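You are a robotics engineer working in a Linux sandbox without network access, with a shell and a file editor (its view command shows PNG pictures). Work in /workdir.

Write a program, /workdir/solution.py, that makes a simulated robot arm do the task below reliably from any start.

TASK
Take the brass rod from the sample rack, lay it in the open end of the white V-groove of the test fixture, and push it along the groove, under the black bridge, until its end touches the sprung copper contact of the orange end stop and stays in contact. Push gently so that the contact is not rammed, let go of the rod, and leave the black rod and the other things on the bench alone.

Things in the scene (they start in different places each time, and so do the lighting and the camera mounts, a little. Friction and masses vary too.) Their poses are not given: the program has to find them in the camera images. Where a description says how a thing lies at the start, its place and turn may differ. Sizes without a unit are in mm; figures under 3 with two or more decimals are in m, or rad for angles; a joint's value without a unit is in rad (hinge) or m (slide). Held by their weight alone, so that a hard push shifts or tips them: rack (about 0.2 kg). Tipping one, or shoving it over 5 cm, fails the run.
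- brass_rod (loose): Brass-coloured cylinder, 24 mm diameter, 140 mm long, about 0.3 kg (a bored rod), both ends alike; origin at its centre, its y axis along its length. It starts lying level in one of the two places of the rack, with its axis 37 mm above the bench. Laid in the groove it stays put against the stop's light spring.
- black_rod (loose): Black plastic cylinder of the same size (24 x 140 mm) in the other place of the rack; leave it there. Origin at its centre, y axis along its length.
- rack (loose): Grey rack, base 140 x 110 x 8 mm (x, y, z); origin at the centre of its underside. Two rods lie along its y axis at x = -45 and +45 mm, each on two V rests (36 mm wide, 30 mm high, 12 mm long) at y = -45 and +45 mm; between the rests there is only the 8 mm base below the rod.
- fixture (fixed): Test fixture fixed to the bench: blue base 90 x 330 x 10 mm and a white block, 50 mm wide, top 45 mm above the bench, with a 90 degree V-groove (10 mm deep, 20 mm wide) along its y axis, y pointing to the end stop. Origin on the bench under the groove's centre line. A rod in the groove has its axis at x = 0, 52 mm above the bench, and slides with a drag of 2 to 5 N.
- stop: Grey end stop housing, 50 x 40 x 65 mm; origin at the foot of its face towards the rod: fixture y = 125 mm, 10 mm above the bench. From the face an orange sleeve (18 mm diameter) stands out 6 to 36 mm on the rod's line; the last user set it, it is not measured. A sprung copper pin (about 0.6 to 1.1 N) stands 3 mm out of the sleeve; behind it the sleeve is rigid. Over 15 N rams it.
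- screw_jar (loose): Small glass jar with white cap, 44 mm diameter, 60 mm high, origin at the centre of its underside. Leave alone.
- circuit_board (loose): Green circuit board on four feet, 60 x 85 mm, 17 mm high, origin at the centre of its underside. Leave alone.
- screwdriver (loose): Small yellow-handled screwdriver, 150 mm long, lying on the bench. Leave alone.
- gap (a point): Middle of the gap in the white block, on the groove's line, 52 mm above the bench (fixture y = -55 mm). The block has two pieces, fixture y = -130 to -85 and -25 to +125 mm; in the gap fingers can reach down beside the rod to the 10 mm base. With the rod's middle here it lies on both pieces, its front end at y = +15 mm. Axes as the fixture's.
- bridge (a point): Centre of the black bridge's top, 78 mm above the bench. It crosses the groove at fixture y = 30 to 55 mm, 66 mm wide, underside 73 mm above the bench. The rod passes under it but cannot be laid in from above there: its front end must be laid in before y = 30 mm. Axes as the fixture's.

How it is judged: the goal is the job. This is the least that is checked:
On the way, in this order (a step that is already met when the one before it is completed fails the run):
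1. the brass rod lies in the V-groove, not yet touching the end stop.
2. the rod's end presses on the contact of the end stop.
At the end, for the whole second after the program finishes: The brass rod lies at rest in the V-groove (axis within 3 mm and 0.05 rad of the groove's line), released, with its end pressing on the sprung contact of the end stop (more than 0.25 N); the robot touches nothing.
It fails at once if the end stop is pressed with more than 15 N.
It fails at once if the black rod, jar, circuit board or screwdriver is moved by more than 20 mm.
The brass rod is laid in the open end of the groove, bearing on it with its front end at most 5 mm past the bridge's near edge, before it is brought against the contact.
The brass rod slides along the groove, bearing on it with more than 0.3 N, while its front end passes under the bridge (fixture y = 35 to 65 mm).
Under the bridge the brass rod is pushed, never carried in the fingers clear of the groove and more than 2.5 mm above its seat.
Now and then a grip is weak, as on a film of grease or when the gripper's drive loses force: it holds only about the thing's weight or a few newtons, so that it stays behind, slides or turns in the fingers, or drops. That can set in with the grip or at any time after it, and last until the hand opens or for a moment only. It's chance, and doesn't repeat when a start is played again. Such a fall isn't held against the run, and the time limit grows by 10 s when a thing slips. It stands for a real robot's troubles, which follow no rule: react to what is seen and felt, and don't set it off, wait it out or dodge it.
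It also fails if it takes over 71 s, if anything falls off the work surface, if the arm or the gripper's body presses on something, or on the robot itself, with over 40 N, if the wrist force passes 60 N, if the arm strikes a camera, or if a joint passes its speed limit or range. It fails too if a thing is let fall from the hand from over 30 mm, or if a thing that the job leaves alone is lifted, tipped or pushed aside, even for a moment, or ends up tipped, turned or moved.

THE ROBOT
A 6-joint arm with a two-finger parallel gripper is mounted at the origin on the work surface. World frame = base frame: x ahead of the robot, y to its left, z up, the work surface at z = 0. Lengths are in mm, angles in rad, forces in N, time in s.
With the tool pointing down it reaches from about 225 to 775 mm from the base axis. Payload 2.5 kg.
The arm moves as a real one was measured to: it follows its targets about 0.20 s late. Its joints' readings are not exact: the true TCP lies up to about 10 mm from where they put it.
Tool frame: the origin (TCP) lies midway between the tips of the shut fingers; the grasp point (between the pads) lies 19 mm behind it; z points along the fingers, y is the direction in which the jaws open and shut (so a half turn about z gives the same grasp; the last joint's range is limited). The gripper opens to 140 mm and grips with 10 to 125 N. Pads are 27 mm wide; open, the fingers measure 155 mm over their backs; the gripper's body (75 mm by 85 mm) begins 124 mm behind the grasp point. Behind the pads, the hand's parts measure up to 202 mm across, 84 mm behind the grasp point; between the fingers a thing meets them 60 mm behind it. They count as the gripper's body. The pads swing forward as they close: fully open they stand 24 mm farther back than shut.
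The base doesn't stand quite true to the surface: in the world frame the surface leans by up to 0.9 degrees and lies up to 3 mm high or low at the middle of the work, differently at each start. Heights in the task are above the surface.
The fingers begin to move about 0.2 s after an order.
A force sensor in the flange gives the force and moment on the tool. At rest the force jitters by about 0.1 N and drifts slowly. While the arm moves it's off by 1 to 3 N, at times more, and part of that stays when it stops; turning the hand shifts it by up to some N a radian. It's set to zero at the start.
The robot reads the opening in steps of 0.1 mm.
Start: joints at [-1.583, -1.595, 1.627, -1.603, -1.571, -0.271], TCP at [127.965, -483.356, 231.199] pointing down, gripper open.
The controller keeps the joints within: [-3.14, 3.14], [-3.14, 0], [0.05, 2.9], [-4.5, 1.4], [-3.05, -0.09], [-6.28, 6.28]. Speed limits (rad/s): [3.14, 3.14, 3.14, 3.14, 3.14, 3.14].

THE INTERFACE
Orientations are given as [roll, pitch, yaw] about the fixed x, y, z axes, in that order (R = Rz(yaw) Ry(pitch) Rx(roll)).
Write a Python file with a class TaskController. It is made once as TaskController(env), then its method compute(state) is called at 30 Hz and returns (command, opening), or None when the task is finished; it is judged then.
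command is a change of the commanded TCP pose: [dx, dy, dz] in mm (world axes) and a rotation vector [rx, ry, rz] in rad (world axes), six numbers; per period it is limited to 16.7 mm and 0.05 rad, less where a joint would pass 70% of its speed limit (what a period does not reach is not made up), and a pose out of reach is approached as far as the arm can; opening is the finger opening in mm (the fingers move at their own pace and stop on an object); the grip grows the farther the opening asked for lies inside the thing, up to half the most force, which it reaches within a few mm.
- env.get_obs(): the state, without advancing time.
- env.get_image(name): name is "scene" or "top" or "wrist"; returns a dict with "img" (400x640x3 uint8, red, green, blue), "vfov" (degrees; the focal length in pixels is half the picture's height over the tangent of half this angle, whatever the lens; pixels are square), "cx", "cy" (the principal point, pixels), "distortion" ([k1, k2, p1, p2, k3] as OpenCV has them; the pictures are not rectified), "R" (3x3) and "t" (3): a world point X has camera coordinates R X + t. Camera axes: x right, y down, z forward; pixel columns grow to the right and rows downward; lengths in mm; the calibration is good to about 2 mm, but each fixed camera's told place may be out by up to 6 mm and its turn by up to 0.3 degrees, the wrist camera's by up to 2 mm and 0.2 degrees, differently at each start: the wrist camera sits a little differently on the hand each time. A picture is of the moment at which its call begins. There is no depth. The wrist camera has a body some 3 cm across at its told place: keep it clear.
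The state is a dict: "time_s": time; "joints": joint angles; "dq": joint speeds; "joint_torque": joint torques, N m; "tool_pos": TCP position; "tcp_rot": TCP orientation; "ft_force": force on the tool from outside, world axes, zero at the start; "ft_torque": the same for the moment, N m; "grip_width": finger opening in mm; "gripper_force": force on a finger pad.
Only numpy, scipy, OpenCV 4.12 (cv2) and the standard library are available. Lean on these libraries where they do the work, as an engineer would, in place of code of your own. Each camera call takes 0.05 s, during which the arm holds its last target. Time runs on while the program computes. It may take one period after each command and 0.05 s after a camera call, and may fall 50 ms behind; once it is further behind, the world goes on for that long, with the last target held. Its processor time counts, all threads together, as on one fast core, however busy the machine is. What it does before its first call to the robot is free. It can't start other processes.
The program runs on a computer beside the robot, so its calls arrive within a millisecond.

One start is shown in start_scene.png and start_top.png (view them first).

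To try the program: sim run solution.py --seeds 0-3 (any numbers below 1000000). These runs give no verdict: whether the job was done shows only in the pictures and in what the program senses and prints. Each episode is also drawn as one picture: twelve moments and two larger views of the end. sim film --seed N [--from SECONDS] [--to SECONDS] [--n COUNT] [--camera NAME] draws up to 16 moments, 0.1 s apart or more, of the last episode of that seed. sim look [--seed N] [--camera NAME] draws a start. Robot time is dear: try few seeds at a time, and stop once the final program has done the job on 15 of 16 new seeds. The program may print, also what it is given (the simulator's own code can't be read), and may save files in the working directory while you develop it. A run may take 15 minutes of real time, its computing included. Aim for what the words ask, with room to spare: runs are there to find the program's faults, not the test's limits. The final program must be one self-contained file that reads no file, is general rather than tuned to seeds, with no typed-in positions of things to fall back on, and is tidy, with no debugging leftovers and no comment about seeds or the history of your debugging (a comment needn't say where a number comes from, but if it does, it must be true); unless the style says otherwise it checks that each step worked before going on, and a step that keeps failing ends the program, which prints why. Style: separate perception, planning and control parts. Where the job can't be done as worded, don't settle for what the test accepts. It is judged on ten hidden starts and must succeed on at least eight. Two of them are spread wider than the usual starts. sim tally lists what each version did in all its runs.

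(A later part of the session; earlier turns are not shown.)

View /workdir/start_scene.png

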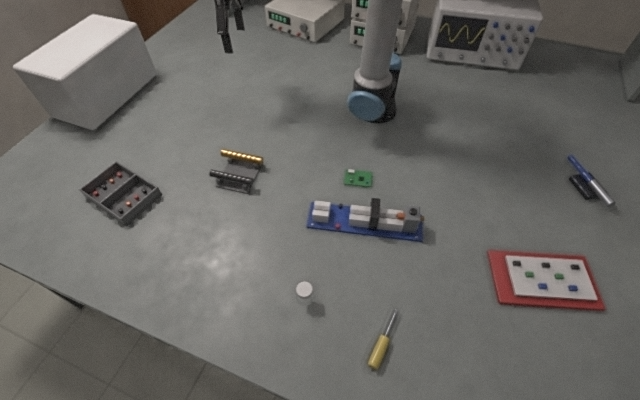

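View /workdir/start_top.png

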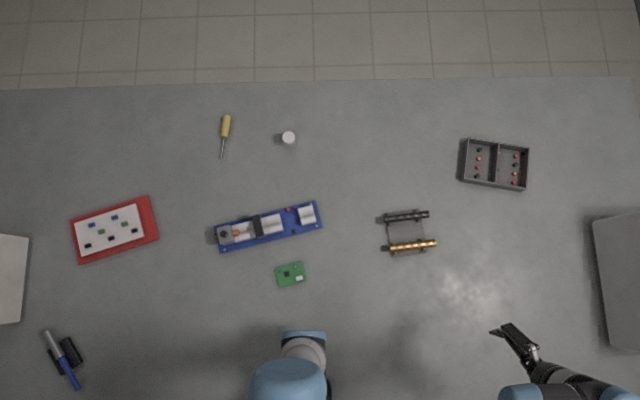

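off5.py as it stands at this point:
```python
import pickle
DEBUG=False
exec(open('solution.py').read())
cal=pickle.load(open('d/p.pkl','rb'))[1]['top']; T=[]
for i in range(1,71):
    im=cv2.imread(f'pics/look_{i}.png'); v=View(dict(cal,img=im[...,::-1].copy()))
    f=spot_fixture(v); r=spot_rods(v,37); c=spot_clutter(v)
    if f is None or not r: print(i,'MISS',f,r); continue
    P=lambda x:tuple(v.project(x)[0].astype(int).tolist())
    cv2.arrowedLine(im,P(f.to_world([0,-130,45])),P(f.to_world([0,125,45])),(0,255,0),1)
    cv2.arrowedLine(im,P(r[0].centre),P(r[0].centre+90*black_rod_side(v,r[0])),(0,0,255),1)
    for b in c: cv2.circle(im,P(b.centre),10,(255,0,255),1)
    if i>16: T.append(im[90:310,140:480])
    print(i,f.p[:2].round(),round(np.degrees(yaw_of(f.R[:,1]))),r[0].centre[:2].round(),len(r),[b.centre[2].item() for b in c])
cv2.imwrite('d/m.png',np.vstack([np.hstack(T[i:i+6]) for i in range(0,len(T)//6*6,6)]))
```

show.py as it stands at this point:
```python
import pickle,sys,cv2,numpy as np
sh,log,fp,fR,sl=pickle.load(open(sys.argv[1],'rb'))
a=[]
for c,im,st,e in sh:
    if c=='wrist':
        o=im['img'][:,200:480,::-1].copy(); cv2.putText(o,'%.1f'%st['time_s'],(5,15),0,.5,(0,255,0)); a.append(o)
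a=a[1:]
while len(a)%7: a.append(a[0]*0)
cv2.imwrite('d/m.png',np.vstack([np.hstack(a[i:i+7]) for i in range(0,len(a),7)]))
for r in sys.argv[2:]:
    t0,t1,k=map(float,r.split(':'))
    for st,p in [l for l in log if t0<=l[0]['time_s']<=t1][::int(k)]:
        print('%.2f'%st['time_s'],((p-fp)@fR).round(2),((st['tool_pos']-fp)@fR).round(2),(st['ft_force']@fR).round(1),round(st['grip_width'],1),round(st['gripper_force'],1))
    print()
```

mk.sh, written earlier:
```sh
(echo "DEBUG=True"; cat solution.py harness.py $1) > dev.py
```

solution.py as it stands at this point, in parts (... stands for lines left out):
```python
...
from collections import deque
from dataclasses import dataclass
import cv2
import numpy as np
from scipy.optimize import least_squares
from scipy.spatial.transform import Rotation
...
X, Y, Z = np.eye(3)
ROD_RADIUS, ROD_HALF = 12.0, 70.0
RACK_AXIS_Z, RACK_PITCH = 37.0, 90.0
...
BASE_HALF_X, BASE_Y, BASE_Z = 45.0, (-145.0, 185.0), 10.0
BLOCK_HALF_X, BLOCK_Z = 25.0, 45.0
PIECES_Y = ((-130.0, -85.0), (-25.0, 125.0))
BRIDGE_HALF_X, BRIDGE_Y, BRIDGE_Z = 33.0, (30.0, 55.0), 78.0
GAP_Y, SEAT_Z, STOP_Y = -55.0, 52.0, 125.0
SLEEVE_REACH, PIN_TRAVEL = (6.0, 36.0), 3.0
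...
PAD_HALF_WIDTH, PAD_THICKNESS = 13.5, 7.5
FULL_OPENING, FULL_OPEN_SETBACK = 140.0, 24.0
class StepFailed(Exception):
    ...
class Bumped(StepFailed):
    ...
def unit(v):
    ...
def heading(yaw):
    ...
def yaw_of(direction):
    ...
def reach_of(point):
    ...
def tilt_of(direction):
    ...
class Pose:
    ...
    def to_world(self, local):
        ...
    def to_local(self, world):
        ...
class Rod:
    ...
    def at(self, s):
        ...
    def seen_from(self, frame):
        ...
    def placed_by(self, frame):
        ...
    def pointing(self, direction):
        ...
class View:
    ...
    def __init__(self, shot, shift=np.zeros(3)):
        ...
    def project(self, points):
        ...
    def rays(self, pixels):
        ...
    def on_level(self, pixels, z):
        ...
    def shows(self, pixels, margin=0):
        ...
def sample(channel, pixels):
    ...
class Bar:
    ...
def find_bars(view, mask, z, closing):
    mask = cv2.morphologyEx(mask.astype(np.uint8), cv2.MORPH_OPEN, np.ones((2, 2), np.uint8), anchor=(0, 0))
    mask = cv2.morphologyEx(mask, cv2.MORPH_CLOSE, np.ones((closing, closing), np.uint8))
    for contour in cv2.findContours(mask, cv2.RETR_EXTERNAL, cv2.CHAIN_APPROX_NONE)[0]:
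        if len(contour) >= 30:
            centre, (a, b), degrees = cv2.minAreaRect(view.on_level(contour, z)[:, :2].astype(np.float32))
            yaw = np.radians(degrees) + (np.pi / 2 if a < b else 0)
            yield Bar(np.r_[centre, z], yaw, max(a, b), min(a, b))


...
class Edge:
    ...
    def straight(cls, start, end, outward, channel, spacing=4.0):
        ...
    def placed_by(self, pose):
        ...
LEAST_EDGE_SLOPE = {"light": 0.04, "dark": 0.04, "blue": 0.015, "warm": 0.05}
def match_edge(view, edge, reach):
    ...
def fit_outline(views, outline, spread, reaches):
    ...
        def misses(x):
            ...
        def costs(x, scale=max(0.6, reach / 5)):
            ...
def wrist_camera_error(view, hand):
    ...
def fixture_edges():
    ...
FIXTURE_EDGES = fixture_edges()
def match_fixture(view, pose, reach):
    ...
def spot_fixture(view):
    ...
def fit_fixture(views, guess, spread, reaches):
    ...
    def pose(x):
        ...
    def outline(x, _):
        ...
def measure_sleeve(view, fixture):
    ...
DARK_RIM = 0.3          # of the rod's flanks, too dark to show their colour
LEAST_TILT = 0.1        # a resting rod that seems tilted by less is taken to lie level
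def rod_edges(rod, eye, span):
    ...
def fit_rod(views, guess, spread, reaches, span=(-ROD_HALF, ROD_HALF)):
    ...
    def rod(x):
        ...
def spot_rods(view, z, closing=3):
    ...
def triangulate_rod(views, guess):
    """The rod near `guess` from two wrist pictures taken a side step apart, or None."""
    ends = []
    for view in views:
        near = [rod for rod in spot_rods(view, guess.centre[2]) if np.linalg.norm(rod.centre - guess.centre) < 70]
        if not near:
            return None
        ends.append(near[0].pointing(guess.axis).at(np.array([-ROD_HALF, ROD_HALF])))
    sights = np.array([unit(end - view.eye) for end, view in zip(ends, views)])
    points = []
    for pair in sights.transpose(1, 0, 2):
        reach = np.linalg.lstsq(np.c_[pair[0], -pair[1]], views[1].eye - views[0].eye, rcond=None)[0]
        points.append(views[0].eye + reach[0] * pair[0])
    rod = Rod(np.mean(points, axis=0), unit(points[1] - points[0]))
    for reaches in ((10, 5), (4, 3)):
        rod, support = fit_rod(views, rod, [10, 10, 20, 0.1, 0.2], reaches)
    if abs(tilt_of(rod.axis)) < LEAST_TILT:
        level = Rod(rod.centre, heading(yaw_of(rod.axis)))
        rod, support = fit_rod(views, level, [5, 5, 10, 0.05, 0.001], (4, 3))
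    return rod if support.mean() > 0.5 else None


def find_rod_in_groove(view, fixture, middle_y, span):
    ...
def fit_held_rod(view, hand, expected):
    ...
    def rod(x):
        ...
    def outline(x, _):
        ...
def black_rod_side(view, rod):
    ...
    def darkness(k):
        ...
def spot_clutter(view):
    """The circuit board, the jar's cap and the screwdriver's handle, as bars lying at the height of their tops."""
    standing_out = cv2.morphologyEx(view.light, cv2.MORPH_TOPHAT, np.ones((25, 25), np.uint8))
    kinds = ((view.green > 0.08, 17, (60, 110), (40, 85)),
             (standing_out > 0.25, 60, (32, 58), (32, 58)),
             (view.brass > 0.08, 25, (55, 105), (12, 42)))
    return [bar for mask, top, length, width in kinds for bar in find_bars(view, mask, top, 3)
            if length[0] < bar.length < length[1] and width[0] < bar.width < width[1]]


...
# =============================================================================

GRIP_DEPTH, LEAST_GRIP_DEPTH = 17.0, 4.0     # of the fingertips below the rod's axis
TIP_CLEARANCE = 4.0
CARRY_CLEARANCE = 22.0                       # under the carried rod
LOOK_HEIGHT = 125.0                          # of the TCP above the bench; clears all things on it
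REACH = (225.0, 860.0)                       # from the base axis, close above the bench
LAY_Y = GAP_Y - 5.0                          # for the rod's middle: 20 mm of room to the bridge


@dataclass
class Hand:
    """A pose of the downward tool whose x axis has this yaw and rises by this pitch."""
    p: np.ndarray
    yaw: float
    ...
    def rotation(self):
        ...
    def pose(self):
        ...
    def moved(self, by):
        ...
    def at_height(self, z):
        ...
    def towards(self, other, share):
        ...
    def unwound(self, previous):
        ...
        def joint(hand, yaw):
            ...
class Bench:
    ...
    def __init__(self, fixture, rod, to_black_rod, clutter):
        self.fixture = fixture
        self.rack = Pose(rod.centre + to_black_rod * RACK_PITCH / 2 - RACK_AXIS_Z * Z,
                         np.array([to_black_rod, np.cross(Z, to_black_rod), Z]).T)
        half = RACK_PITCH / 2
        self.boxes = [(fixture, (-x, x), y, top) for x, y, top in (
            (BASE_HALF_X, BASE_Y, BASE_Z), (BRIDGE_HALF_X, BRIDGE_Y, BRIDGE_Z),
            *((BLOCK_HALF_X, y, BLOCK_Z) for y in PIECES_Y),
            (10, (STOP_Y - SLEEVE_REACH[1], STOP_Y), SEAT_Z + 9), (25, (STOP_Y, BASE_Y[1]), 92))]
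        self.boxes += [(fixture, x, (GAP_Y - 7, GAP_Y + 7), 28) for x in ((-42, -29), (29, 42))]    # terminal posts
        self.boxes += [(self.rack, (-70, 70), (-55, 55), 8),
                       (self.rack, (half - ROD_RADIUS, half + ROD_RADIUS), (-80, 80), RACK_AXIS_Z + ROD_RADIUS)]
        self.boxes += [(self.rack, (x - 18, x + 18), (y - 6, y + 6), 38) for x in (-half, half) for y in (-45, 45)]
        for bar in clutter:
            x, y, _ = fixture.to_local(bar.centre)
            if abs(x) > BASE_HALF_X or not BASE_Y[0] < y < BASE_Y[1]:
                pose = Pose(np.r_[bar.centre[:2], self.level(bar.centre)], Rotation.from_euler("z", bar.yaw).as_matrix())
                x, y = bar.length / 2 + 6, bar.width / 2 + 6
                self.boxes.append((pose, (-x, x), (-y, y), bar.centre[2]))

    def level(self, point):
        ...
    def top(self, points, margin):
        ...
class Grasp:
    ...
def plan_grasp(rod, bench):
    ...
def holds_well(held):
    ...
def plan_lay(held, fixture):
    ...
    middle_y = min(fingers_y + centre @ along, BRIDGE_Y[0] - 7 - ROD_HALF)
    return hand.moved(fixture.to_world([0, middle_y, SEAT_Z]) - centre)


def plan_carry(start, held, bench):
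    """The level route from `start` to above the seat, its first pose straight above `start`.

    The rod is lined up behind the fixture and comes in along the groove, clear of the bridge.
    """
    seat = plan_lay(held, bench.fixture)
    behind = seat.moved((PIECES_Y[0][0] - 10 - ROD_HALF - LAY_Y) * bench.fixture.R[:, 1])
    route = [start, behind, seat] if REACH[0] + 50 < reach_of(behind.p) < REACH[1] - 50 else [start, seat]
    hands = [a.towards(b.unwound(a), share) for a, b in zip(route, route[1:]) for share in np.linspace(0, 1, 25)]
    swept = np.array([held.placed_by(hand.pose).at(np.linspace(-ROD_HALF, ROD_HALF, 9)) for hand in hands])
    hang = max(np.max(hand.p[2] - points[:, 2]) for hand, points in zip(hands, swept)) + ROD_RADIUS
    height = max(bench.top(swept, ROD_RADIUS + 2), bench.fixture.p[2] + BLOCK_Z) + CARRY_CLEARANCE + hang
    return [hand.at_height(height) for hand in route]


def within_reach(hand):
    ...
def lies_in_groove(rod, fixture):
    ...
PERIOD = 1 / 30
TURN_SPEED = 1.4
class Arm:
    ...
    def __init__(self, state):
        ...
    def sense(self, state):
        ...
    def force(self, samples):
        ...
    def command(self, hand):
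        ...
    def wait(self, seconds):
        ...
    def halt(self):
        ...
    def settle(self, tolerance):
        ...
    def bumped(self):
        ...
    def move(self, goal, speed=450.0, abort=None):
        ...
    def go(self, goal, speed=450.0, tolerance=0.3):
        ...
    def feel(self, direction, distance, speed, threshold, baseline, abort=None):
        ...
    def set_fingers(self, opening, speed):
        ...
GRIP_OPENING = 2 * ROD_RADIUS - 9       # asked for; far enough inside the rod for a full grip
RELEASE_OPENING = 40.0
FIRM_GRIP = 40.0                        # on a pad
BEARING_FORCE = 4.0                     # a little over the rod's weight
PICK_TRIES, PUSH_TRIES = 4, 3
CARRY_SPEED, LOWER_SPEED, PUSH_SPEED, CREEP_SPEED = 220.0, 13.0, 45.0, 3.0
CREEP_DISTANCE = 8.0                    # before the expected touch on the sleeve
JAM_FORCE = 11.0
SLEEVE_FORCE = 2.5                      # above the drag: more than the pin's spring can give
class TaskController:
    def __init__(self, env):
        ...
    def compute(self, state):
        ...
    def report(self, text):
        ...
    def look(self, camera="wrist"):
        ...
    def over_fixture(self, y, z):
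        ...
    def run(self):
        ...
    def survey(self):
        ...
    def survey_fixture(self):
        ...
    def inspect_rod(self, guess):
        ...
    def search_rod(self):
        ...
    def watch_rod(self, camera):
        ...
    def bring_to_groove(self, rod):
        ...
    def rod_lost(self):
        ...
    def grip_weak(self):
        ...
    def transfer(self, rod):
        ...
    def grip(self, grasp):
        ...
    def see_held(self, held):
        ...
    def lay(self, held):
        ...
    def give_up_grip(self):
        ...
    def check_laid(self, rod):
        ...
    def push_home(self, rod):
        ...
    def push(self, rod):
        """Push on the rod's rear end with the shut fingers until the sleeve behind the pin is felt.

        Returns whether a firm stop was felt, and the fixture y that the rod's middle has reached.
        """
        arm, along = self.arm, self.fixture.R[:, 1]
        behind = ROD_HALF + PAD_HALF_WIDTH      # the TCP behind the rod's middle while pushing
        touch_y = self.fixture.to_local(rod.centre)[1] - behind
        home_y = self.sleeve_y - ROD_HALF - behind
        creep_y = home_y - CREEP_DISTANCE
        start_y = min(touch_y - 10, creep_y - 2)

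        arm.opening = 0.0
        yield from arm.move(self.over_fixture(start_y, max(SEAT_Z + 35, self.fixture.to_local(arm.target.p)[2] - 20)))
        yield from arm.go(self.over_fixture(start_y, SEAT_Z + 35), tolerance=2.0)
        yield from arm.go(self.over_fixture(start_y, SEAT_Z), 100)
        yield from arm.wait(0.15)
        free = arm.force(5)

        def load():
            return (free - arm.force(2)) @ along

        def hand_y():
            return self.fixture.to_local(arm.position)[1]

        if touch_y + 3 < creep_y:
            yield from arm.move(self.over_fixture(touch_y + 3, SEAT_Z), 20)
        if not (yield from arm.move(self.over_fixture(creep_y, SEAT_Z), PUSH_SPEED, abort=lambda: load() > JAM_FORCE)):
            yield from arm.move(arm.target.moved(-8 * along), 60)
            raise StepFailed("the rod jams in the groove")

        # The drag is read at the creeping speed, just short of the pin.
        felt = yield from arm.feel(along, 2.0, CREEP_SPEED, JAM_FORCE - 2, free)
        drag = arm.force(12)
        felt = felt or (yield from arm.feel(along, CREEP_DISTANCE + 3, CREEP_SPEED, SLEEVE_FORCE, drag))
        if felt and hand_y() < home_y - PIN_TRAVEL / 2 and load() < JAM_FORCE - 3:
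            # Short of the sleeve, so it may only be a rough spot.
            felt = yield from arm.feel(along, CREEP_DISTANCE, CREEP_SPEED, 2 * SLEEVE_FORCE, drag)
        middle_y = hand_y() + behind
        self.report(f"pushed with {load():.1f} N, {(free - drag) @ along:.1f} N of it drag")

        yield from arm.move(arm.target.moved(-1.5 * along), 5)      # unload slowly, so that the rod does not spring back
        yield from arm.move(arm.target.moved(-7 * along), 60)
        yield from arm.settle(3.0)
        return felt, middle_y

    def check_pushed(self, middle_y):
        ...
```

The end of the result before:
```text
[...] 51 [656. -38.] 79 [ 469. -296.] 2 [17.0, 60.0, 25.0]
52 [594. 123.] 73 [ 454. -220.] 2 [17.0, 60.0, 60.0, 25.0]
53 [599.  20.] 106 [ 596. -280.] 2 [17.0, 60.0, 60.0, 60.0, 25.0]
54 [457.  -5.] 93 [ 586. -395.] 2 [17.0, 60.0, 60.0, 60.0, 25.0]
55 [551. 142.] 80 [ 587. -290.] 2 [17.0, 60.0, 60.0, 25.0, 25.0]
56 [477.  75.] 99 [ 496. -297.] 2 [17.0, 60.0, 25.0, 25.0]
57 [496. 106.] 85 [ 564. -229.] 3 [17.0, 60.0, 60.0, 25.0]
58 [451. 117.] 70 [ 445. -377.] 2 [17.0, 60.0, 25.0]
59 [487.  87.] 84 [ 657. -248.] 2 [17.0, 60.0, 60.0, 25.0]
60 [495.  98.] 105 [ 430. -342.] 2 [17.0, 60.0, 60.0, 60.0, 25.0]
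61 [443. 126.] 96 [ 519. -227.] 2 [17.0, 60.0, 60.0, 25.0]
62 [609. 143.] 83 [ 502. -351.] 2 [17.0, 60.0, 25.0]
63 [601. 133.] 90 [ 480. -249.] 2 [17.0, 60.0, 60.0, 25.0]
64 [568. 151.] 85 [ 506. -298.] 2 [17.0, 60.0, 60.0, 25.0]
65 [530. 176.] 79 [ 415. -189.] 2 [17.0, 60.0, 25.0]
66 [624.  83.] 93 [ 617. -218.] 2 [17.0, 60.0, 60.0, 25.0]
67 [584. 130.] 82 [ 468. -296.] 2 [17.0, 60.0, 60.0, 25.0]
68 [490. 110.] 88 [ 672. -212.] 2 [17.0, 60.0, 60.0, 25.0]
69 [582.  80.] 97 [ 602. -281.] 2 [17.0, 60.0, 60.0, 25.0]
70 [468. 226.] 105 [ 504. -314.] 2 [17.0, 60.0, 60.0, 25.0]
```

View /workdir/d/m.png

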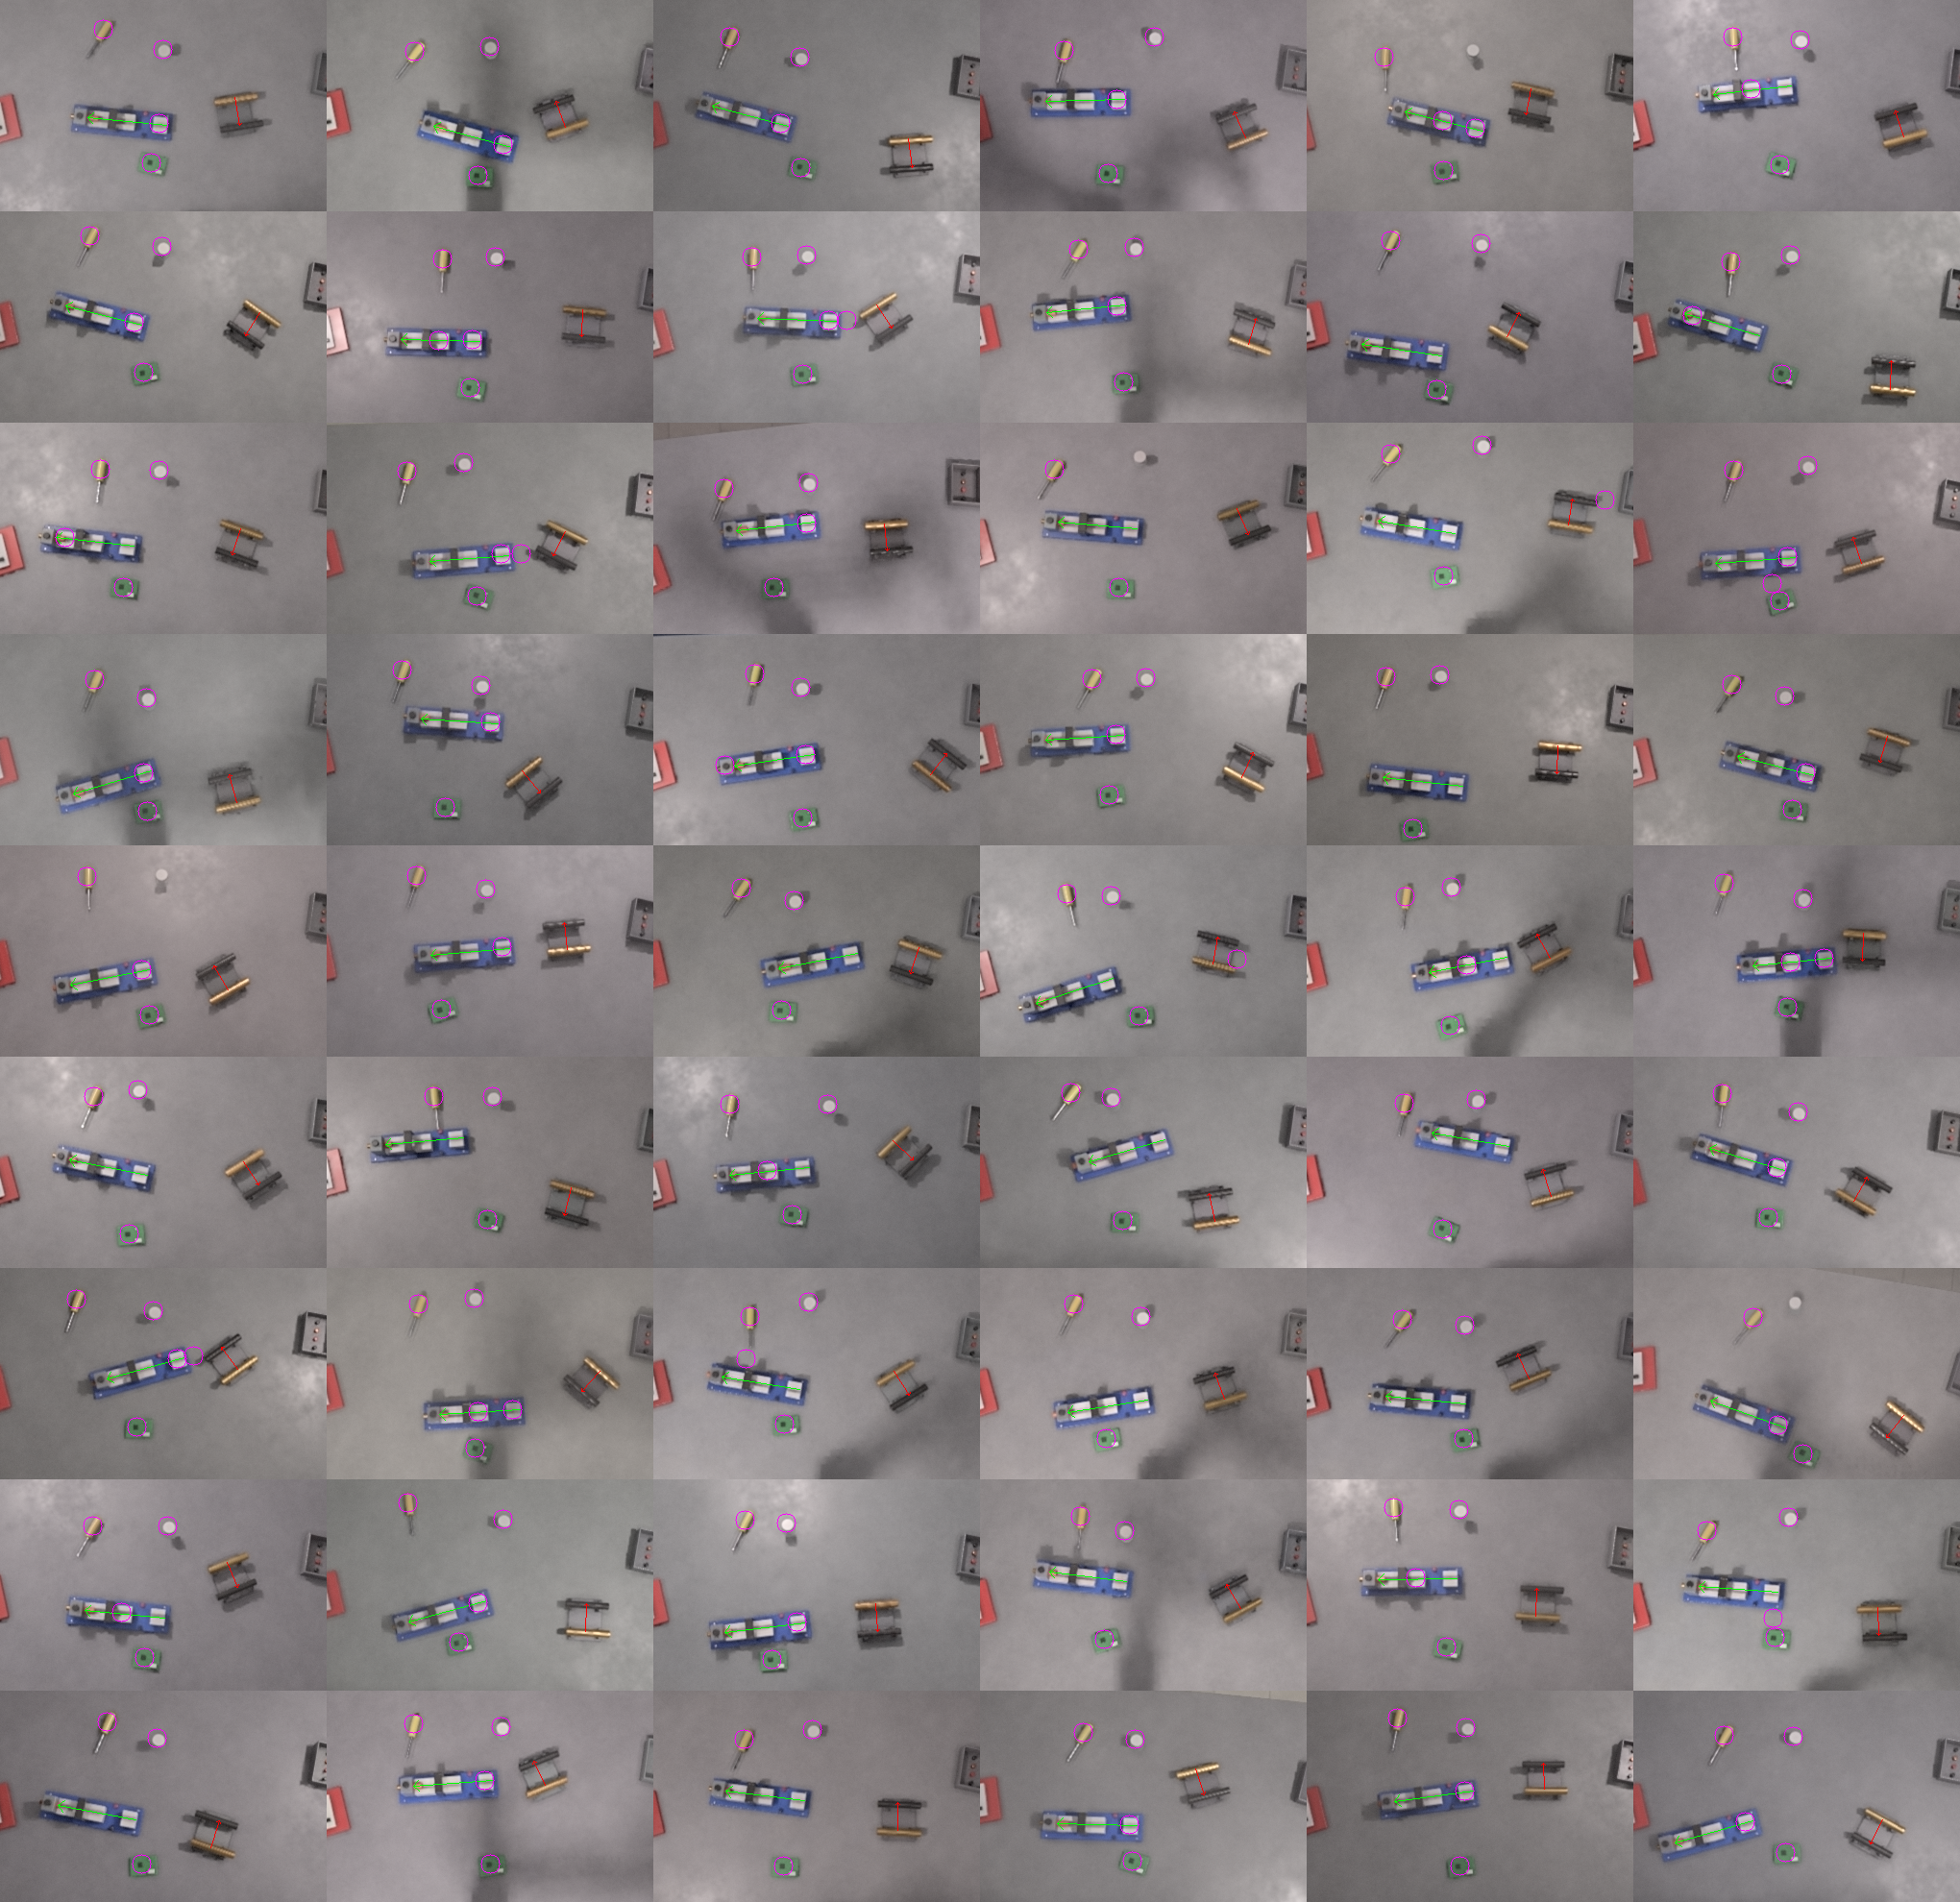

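```bash
cd /workdir; python3 - <<'E'
import re
s=open('solution.py').read()
def rep(a,b):
    global s
    assert s.count(a)==1,(a,s.count(a))
    s=s.replace(a,b)
s=re.sub(r" *if DEBUG:.*\n","",s)
rep("    standing_out = cv2.morphologyEx(view.light, cv2.MORPH_TOPHAT, np.ones((25, 25), np.uint8))\n",
    "    surroundings = cv2.medianBlur(cv2.convertScaleAbs(view.light, alpha=100), 41) / 100\n")
rep("(standing_out > 0.25, 60, (32, 58), (32, 58))","(view.light > 1.2 * surroundings, 60, (28, 58), (28, 58))")
rep("len(contour) >= 30","len(contour) >= 22")
rep("    return rod if support.mean() > 0.5 else None","    return rod if support.reshape(len(views), -1).mean(axis=0).min() > 0.4 else None")
rep("LAY_Y = GAP_Y - 5.0                          # for the rod's middle: 20 mm of room to the bridge\n","PUSH_Z = SEAT_Z + 2.0                        # fingertips midway between the block's top and the rod's\n")
s=s.replace("LAY_Y","GAP_Y")
rep("""    route = [start, behind, seat] if REACH[0] + 50 < reach_of(behind.p) < REACH[1] - 50 else [start, seat]
""","""    below = held.placed_by(behind.pose).at(np.linspace(-ROD_HALF, ROD_HALF, 9))
    on_the_way = (behind.p - start.p) @ bench.fixture.R[:, 1] > 0
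    clear = bench.top(below, ROD_RADIUS) < bench.level(behind.p) + 2 * BASE_Z
    route = [start, behind, seat] if on_the_way and clear and reach_of(behind.p) > REACH[0] + 50 else [start, seat]
""")
rep("    The rod is lined up behind the fixture and comes in along the groove, clear of the bridge.","    Where there is room, the rod is lined up behind the fixture and comes in along the groove.")
rep("touch_y - 10, creep_y","touch_y - 7, creep_y")
for a in ("start_y","touch_y + 3","creep_y"): rep(f"over_fixture({a}, SEAT_Z)",f"over_fixture({a}, PUSH_Z)")
rep("""        yield from arm.move(self.over_fixture(start_y, max(SEAT_Z + 35, self.fixture.to_local(arm.target.p)[2] - 20)))
        yield from arm.go(self.over_fixture(start_y, SEAT_Z + 35), tolerance=2.0)
""","""        yield from arm.go(self.over_fixture(start_y, 100), tolerance=1.0)
""")
open('solution.py','w').write(s)
E
python3 off5.py | awk '{print $NF, $(NF-1), $(NF-2), NF}' | sort | uniq -c | sort -rn | head -8
sed -i 's/(echo "DEBUG=True"; cat/(cat/' mk.sh
t(){ (echo "NN=$3;OPEN=$4"; sed "s/COND/$2/" t2.py) > t3.py; sh mk.sh t3.py; sim run dev.py --seeds $1 ; }
t 13 "togo<110" 5 28; t 20 "togo<75" 5 28; t 22 "togo<200" 2 23.9
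```

View /workdir/d/m.png

```text
     21 25.0] 60.0, 60.0, 14
     14 25.0] 60.0, 60.0, 15
     14 25.0] 60.0, 60.0, 13
      7 25.0] 60.0, 60.0, 12
      6 25.0] 60.0, 60.0, 16
      3 25.0] 60.0, 60.0, 17
      2 25.0] 25.0, 60.0, 17
      2 25.0] 25.0, 60.0, 15
seed 13: ran (29.85 s)
  peaks (forces smoothed over 0.04 s; joint_speed as a share of its limit): {'wrist_N': 5.86, 'joint_speed': 0.3}
  printed:
      3.6 s  fixture at [615.  115.1   4.7], sleeve stands out 24.8 mm
      6.3 s  rod at [ 478.4 -184.4   42.2], tilted -0.00 rad
    TAMPER 12.0 168.92474398750957 103.22029371614097
     14.1 s  rod set down +1.7 mm from the expected height, with 4.5 N
     16.4 s  the rod lies in the groove
     25.8 s  pushed with 5.2 N, 1.9 N of it drag
     28.5 s  the rod's end is -0.5 mm from the sleeve by touch, -1.9 mm by sight
     28.5 s  finished
    d/r_615_115.pkl
seed 13 drawn, picture: /workdir/pics/film_24_13.png
1 run
seed 20: ran (33.92 s)
  peaks (forces smoothed over 0.04 s; joint_speed as a share of its limit): {'wrist_N': 6.2, 'joint_speed': 0.34}
  printed:
      3.7 s  fixture at [587.9 143.2   5.2], sleeve stands out 12.8 mm
      7.1 s  rod at [ 457.1 -384.8   46.2], tilted -0.00 rad
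    TAMPER 14.2667 412.551480208 73.66786282297525
     15.1 s  the rod slipped out of the fingers on the way
     19.0 s  rod at [587.6  49.9  59.1], tilted -0.00 rad
     19.0 s  the rod lies in the groove
     29.9 s  pushed with 5.7 N, 2.4 N of it drag
     32.6 s  the rod's end is -0.7 mm from the sleeve by touch, -1.5 mm by sight
     32.6 s  finished
    d/r_587_143.pkl
seed 20 drawn, picture: /workdir/pics/film_25_20.png
1 run
seed 22: ran (33.68 s)
  peaks (forces smoothed over 0.04 s; joint_speed as a share of its limit): {'wrist_N': 5.85, 'joint_speed': 0.29}
  printed:
      3.8 s  fixture at [632.2 127.9   3.7], sleeve stands out 13.5 mm
      7.1 s  rod at [ 467.6 -359.5   45.4], tilted -0.00 rad
    TAMPER 13.4667 263.7463899134806 196.59028549571602
     17.9 s  rod set down +2.8 mm from the expected height, with 6.7 N
     20.2 s  the rod lies in the groove
     29.7 s  pushed with 5.2 N, 2.0 N of it drag
     32.3 s  the rod's end is -0.7 mm from the sleeve by touch, -2.5 mm by sight
     32.3 s  finished
    d/r_632_127.pkl
seed 22 drawn, picture: /workdir/pics/film_26_22.png
1 run
```

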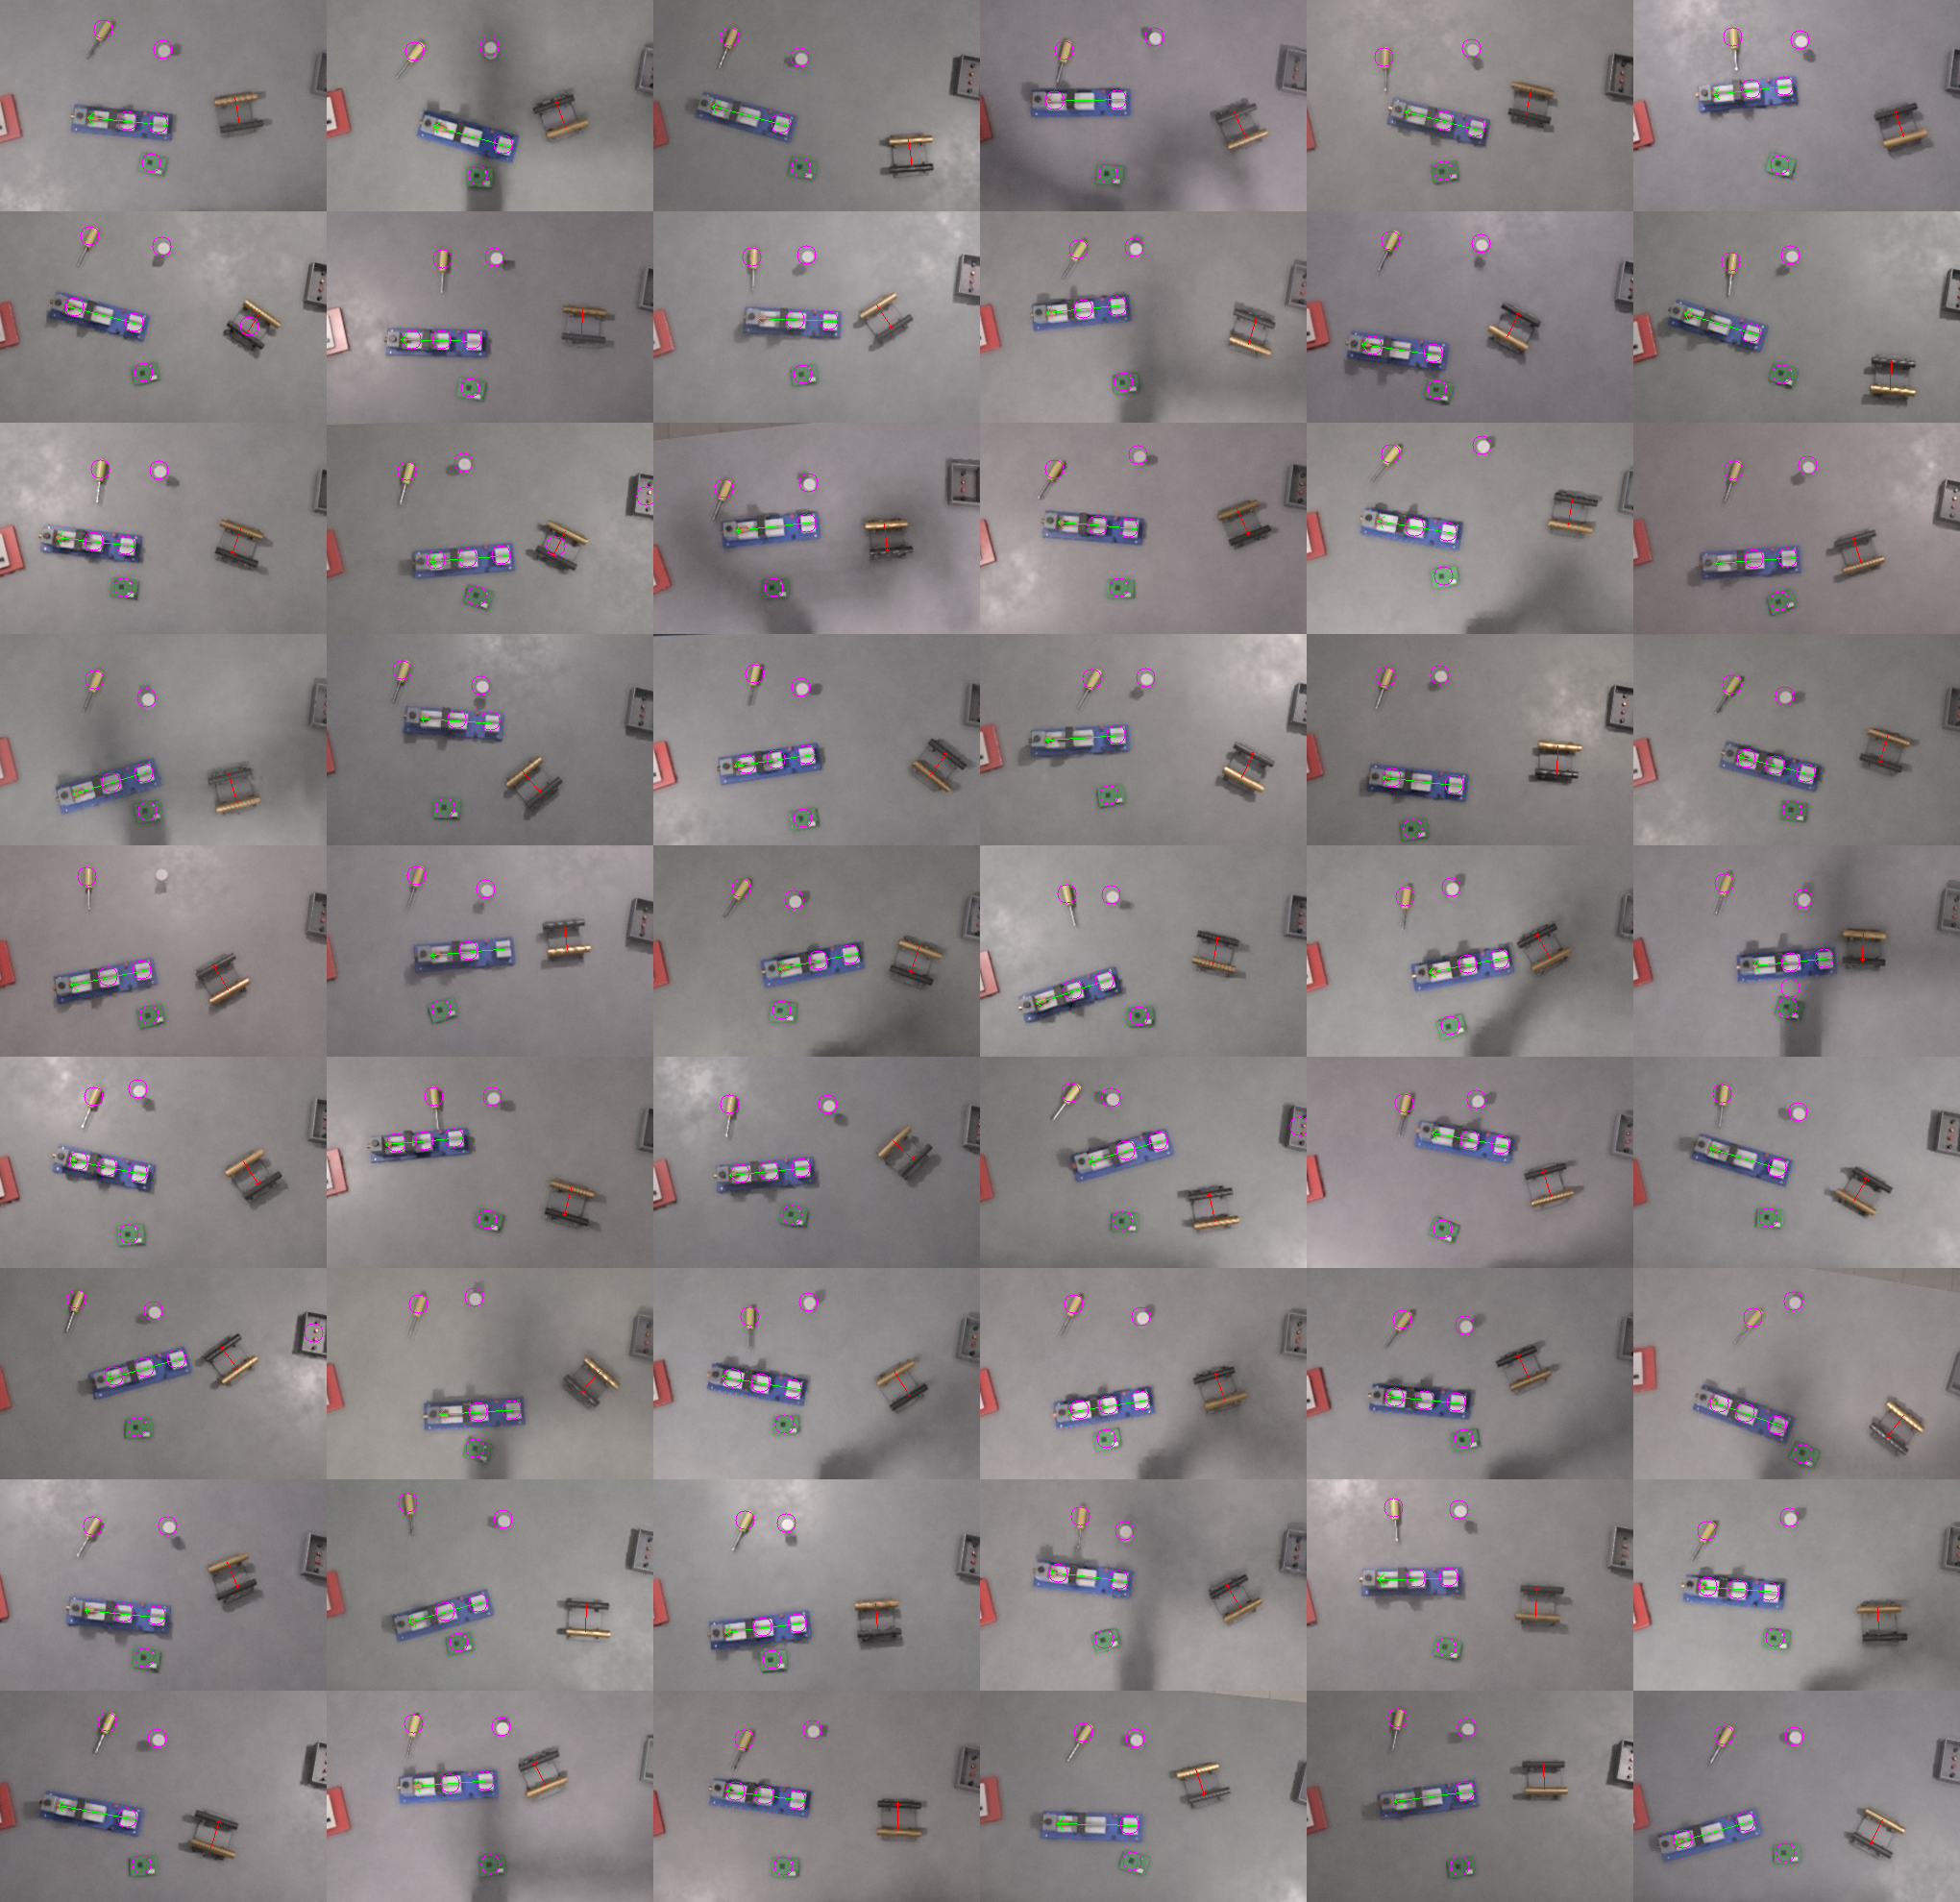

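```bash
cd /workdir; python3 - <<'E'
s=open('solution.py').read()
a="""            x, y, _ = fixture.to_local(bar.centre)
            if abs(x) > BASE_HALF_X or not BASE_Y[0] < y < BASE_Y[1]:
"""
b="""            x, y, _ = fixture.to_local(bar.centre)
            on_fixture = abs(x) < BASE_HALF_X + 10 and BASE_Y[0] - 10 < y < BASE_Y[1] + 10
            on_rack = np.abs(self.rack.to_local(bar.centre)[:2]).max() < 85
            if not (on_fixture or on_rack):     # else it is a bright part of one of these
"""
assert a in s; open('solution.py','w').write(s.replace(a,b))
E
python3 show.py d/r_632_127.pkl 13.4:14:2; cp d/m.png d/m2.png;  python3 show.py d/r_615_115.pkl 11.9:14.3:3; python3 -c "
import cv2,numpy as np
a=np.vstack([cv2.imread('d/m2.png'),cv2.imread('d/m.png')]);cv2.imwrite('d/m.png',a)"
cat > off6.py <<'E'
import pickle,sys
exec(open('solution.py').read())
for f in sys.argv[1:]:
  for c,im,st,e in pickle.load(open(f,'rb'))[0]:
    if c=='wrist' and st['gripper_force']>10:
        h=Pose(np.array(st['tool_pos']),Rotation.from_euler('xyz',st['tcp_rot']).as_matrix())
        print(f,st['time_s'],fit_held_rod(View(im,h.R@e),h,Rod(np.array([0,0,-17.]),X)))
E
python3 off6.py d/r_632_127.pkl d/r_615_115.pkl
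```

View /workdir/d/m.png

```text
13.40 [ -75.75 -204.16   69.88] [ -97.35 -247.55   69.41] [ 2.6  2.2 -2.3] 20.6 61.0
13.47 [ -69.47 -191.75   69.93] [ -90.82 -234.66   69.47] [ 3.3  0.9 -4.2] 20.6 61.0
13.53 [ -63.33 -179.61   69.99] [ -84.37 -221.87   69.52] [ 2.7  1.8 -3.7] 20.6 61.0
13.60 [ -57.36 -167.8    70.04] [ -77.99 -209.23   69.57] [ 4.1  2.  -5.5] 20.6 61.0
13.67 [ -51.58 -156.37   70.09] [ -71.72 -196.8    69.59] [ 4.1  1.4 -2.7] 20.6 61.0
13.73 [ -46.01 -145.35   70.13] [ -65.57 -184.63   69.69] [ 3.3  2.5 -2.3] 23.9 1.3
13.80 [ -40.67 -134.79   70.18] [ -59.6  -172.77   69.74] [ 3.4  4.2 -3.3] 20.4 64.6
13.87 [ -35.58 -124.73   70.22] [ -53.8  -161.25   69.8 ] [ 3.6  3.6 -3.1] 20.4 64.6
13.93 [ -30.77 -115.22   70.26] [ -48.2  -150.13   69.85] [ 3.6  2.2 -2.7] 20.4 64.6
14.00 [ -26.25 -106.28   70.3 ] [ -42.84 -139.44   69.88] [ 4.   1.9 -2.8] 20.4 64.6

11.90 [ -27.46 -131.88   62.08] [ -42.96 -176.69   61.92] [ 7.7 -1.8 -4. ] 20.8 61.2
12.00 [ -21.08 -113.85   62.06] [ -35.89 -156.72   61.9 ] [ 7.9 -2.2 -5.3] 20.8 61.1
12.10 [-15.31 -97.57  62.05] [ -29.08 -137.42   61.88] [ 7.3 -2.  -3.5] 20.8 61.1
12.20 [-10.3  -83.45  62.04] [ -22.72 -119.29   61.85] [ 7.4 -0.7 -2.8] 20.8 61.1
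12.30 [ -6.19 -71.82  62.03] [ -16.73 -102.79   62.07] [ 7.2 -1.8  1.4] 28.0 0.0
12.40 [ -3.06 -62.99  62.02] [-11.76 -88.4   62.06] [16.1 -5.7  3.9] 22.2 10.3
12.50 [ -0.99 -57.16  62.01] [ -7.49 -76.29  62.03] [ 9.  -1.6 -0.8] 17.8 59.7
12.60 [-4.000e-02 -5.448e+01  6.201e+01] [ -4.39 -66.74  61.88] [ 7.3 -0.6 -3.7] 17.8 59.4
12.70 [ 2.000e-02 -5.431e+01  6.201e+01] [ -2.26 -60.21  61.7 ] [ 7.6 -1.1 -3.4] 17.8 59.4
12.80 [ 2.000e-02 -5.431e+01  6.201e+01] [ -1.06 -56.67  61.66] [ 7.3 -1.  -3. ] 17.8 59.4
12.90 [ 2.000e-02 -5.431e+01  6.201e+01] [ -0.53 -55.18  61.67] [ 7.4 -1.6 -2.9] 17.8 59.4
13.05 [ 2.000e-02 -5.239e+01  6.201e+01] [ -0.31 -54.49  61.66] [ 7.1 -2.  -2.5] 17.8 59.4
13.15 [ 2.000e-02 -4.821e+01  6.201e+01] [ -0.25 -54.02  61.66] [ 7.  -2.6 -3.1] 17.8 59.4
13.25 [ 2.000e-02 -4.523e+01  6.201e+01] [ -0.22 -52.1   61.66] [ 7.  -2.4 -2.5] 17.8 59.4
13.35 [ 2.000e-02 -4.500e+01  6.114e+01] [ -0.23 -48.98  61.65] [ 7.3 -1.4 -3.1] 17.8 59.4
13.45 [ 2.000e-02 -4.500e+01  5.984e+01] [ -0.22 -46.58  61.48] [ 7.2 -1.5 -3.4] 17.8 59.4
13.55 [ 1.000e-02 -4.500e+01  5.941e+01] [ -0.23 -45.54  60.75] [ 7.4 -1.8 -3. ] 17.8 59.4
13.65 [ 1.000e-02 -4.500e+01  5.898e+01] [ -0.25 -45.17  59.91] [ 7.5 -1.4 -3. ] 17.8 59.4
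13.75 [ 1.000e-02 -4.500e+01  5.854e+01] [ -0.24 -45.04  59.29] [ 7.5 -1.1 -2.8] 17.8 59.4
13.85 [ 1.000e-02 -4.500e+01  5.811e+01] [ -0.25 -45.01  58.8 ] [ 7.3 -1.2 -1.9] 17.8 59.6
13.95 [ 1.000e-02 -4.500e+01  5.768e+01] [ -0.28 -44.98  58.4 ] [ 5.4 -1.8 -0.8] 17.8 60.1
14.05 [ 1.000e-02 -4.500e+01  5.724e+01] [ -0.31 -44.98  58.03] [ 4.8 -1.7  1.2] 17.8 60.4
14.15 [ -0.32 -44.98  57.9 ] [ -0.35 -44.97  57.67] [ 4.1 -1.9  1.9] 17.8 60.7
14.25 [ -0.32 -44.98  57.9 ] [ -0.45 -44.94  57.67] [ 5.1 -1.8  1.3] 17.8 60.6

d/r_632_127.pkl 11.3833 Rod(centre=array([ -0.71570432,   0.        , -17.        ]), axis=array([1., 0., 0.]))
d/r_632_127.pkl 15.0 Rod(centre=array([ -0.74330246,   0.        , -17.        ]), axis=array([1., 0., 0.]))
d/r_615_115.pkl 10.5833 Rod(centre=array([ -0.6923495,   0.       , -17.       ]), axis=array([1., 0., 0.]))
d/r_615_115.pkl 12.9333 None
```

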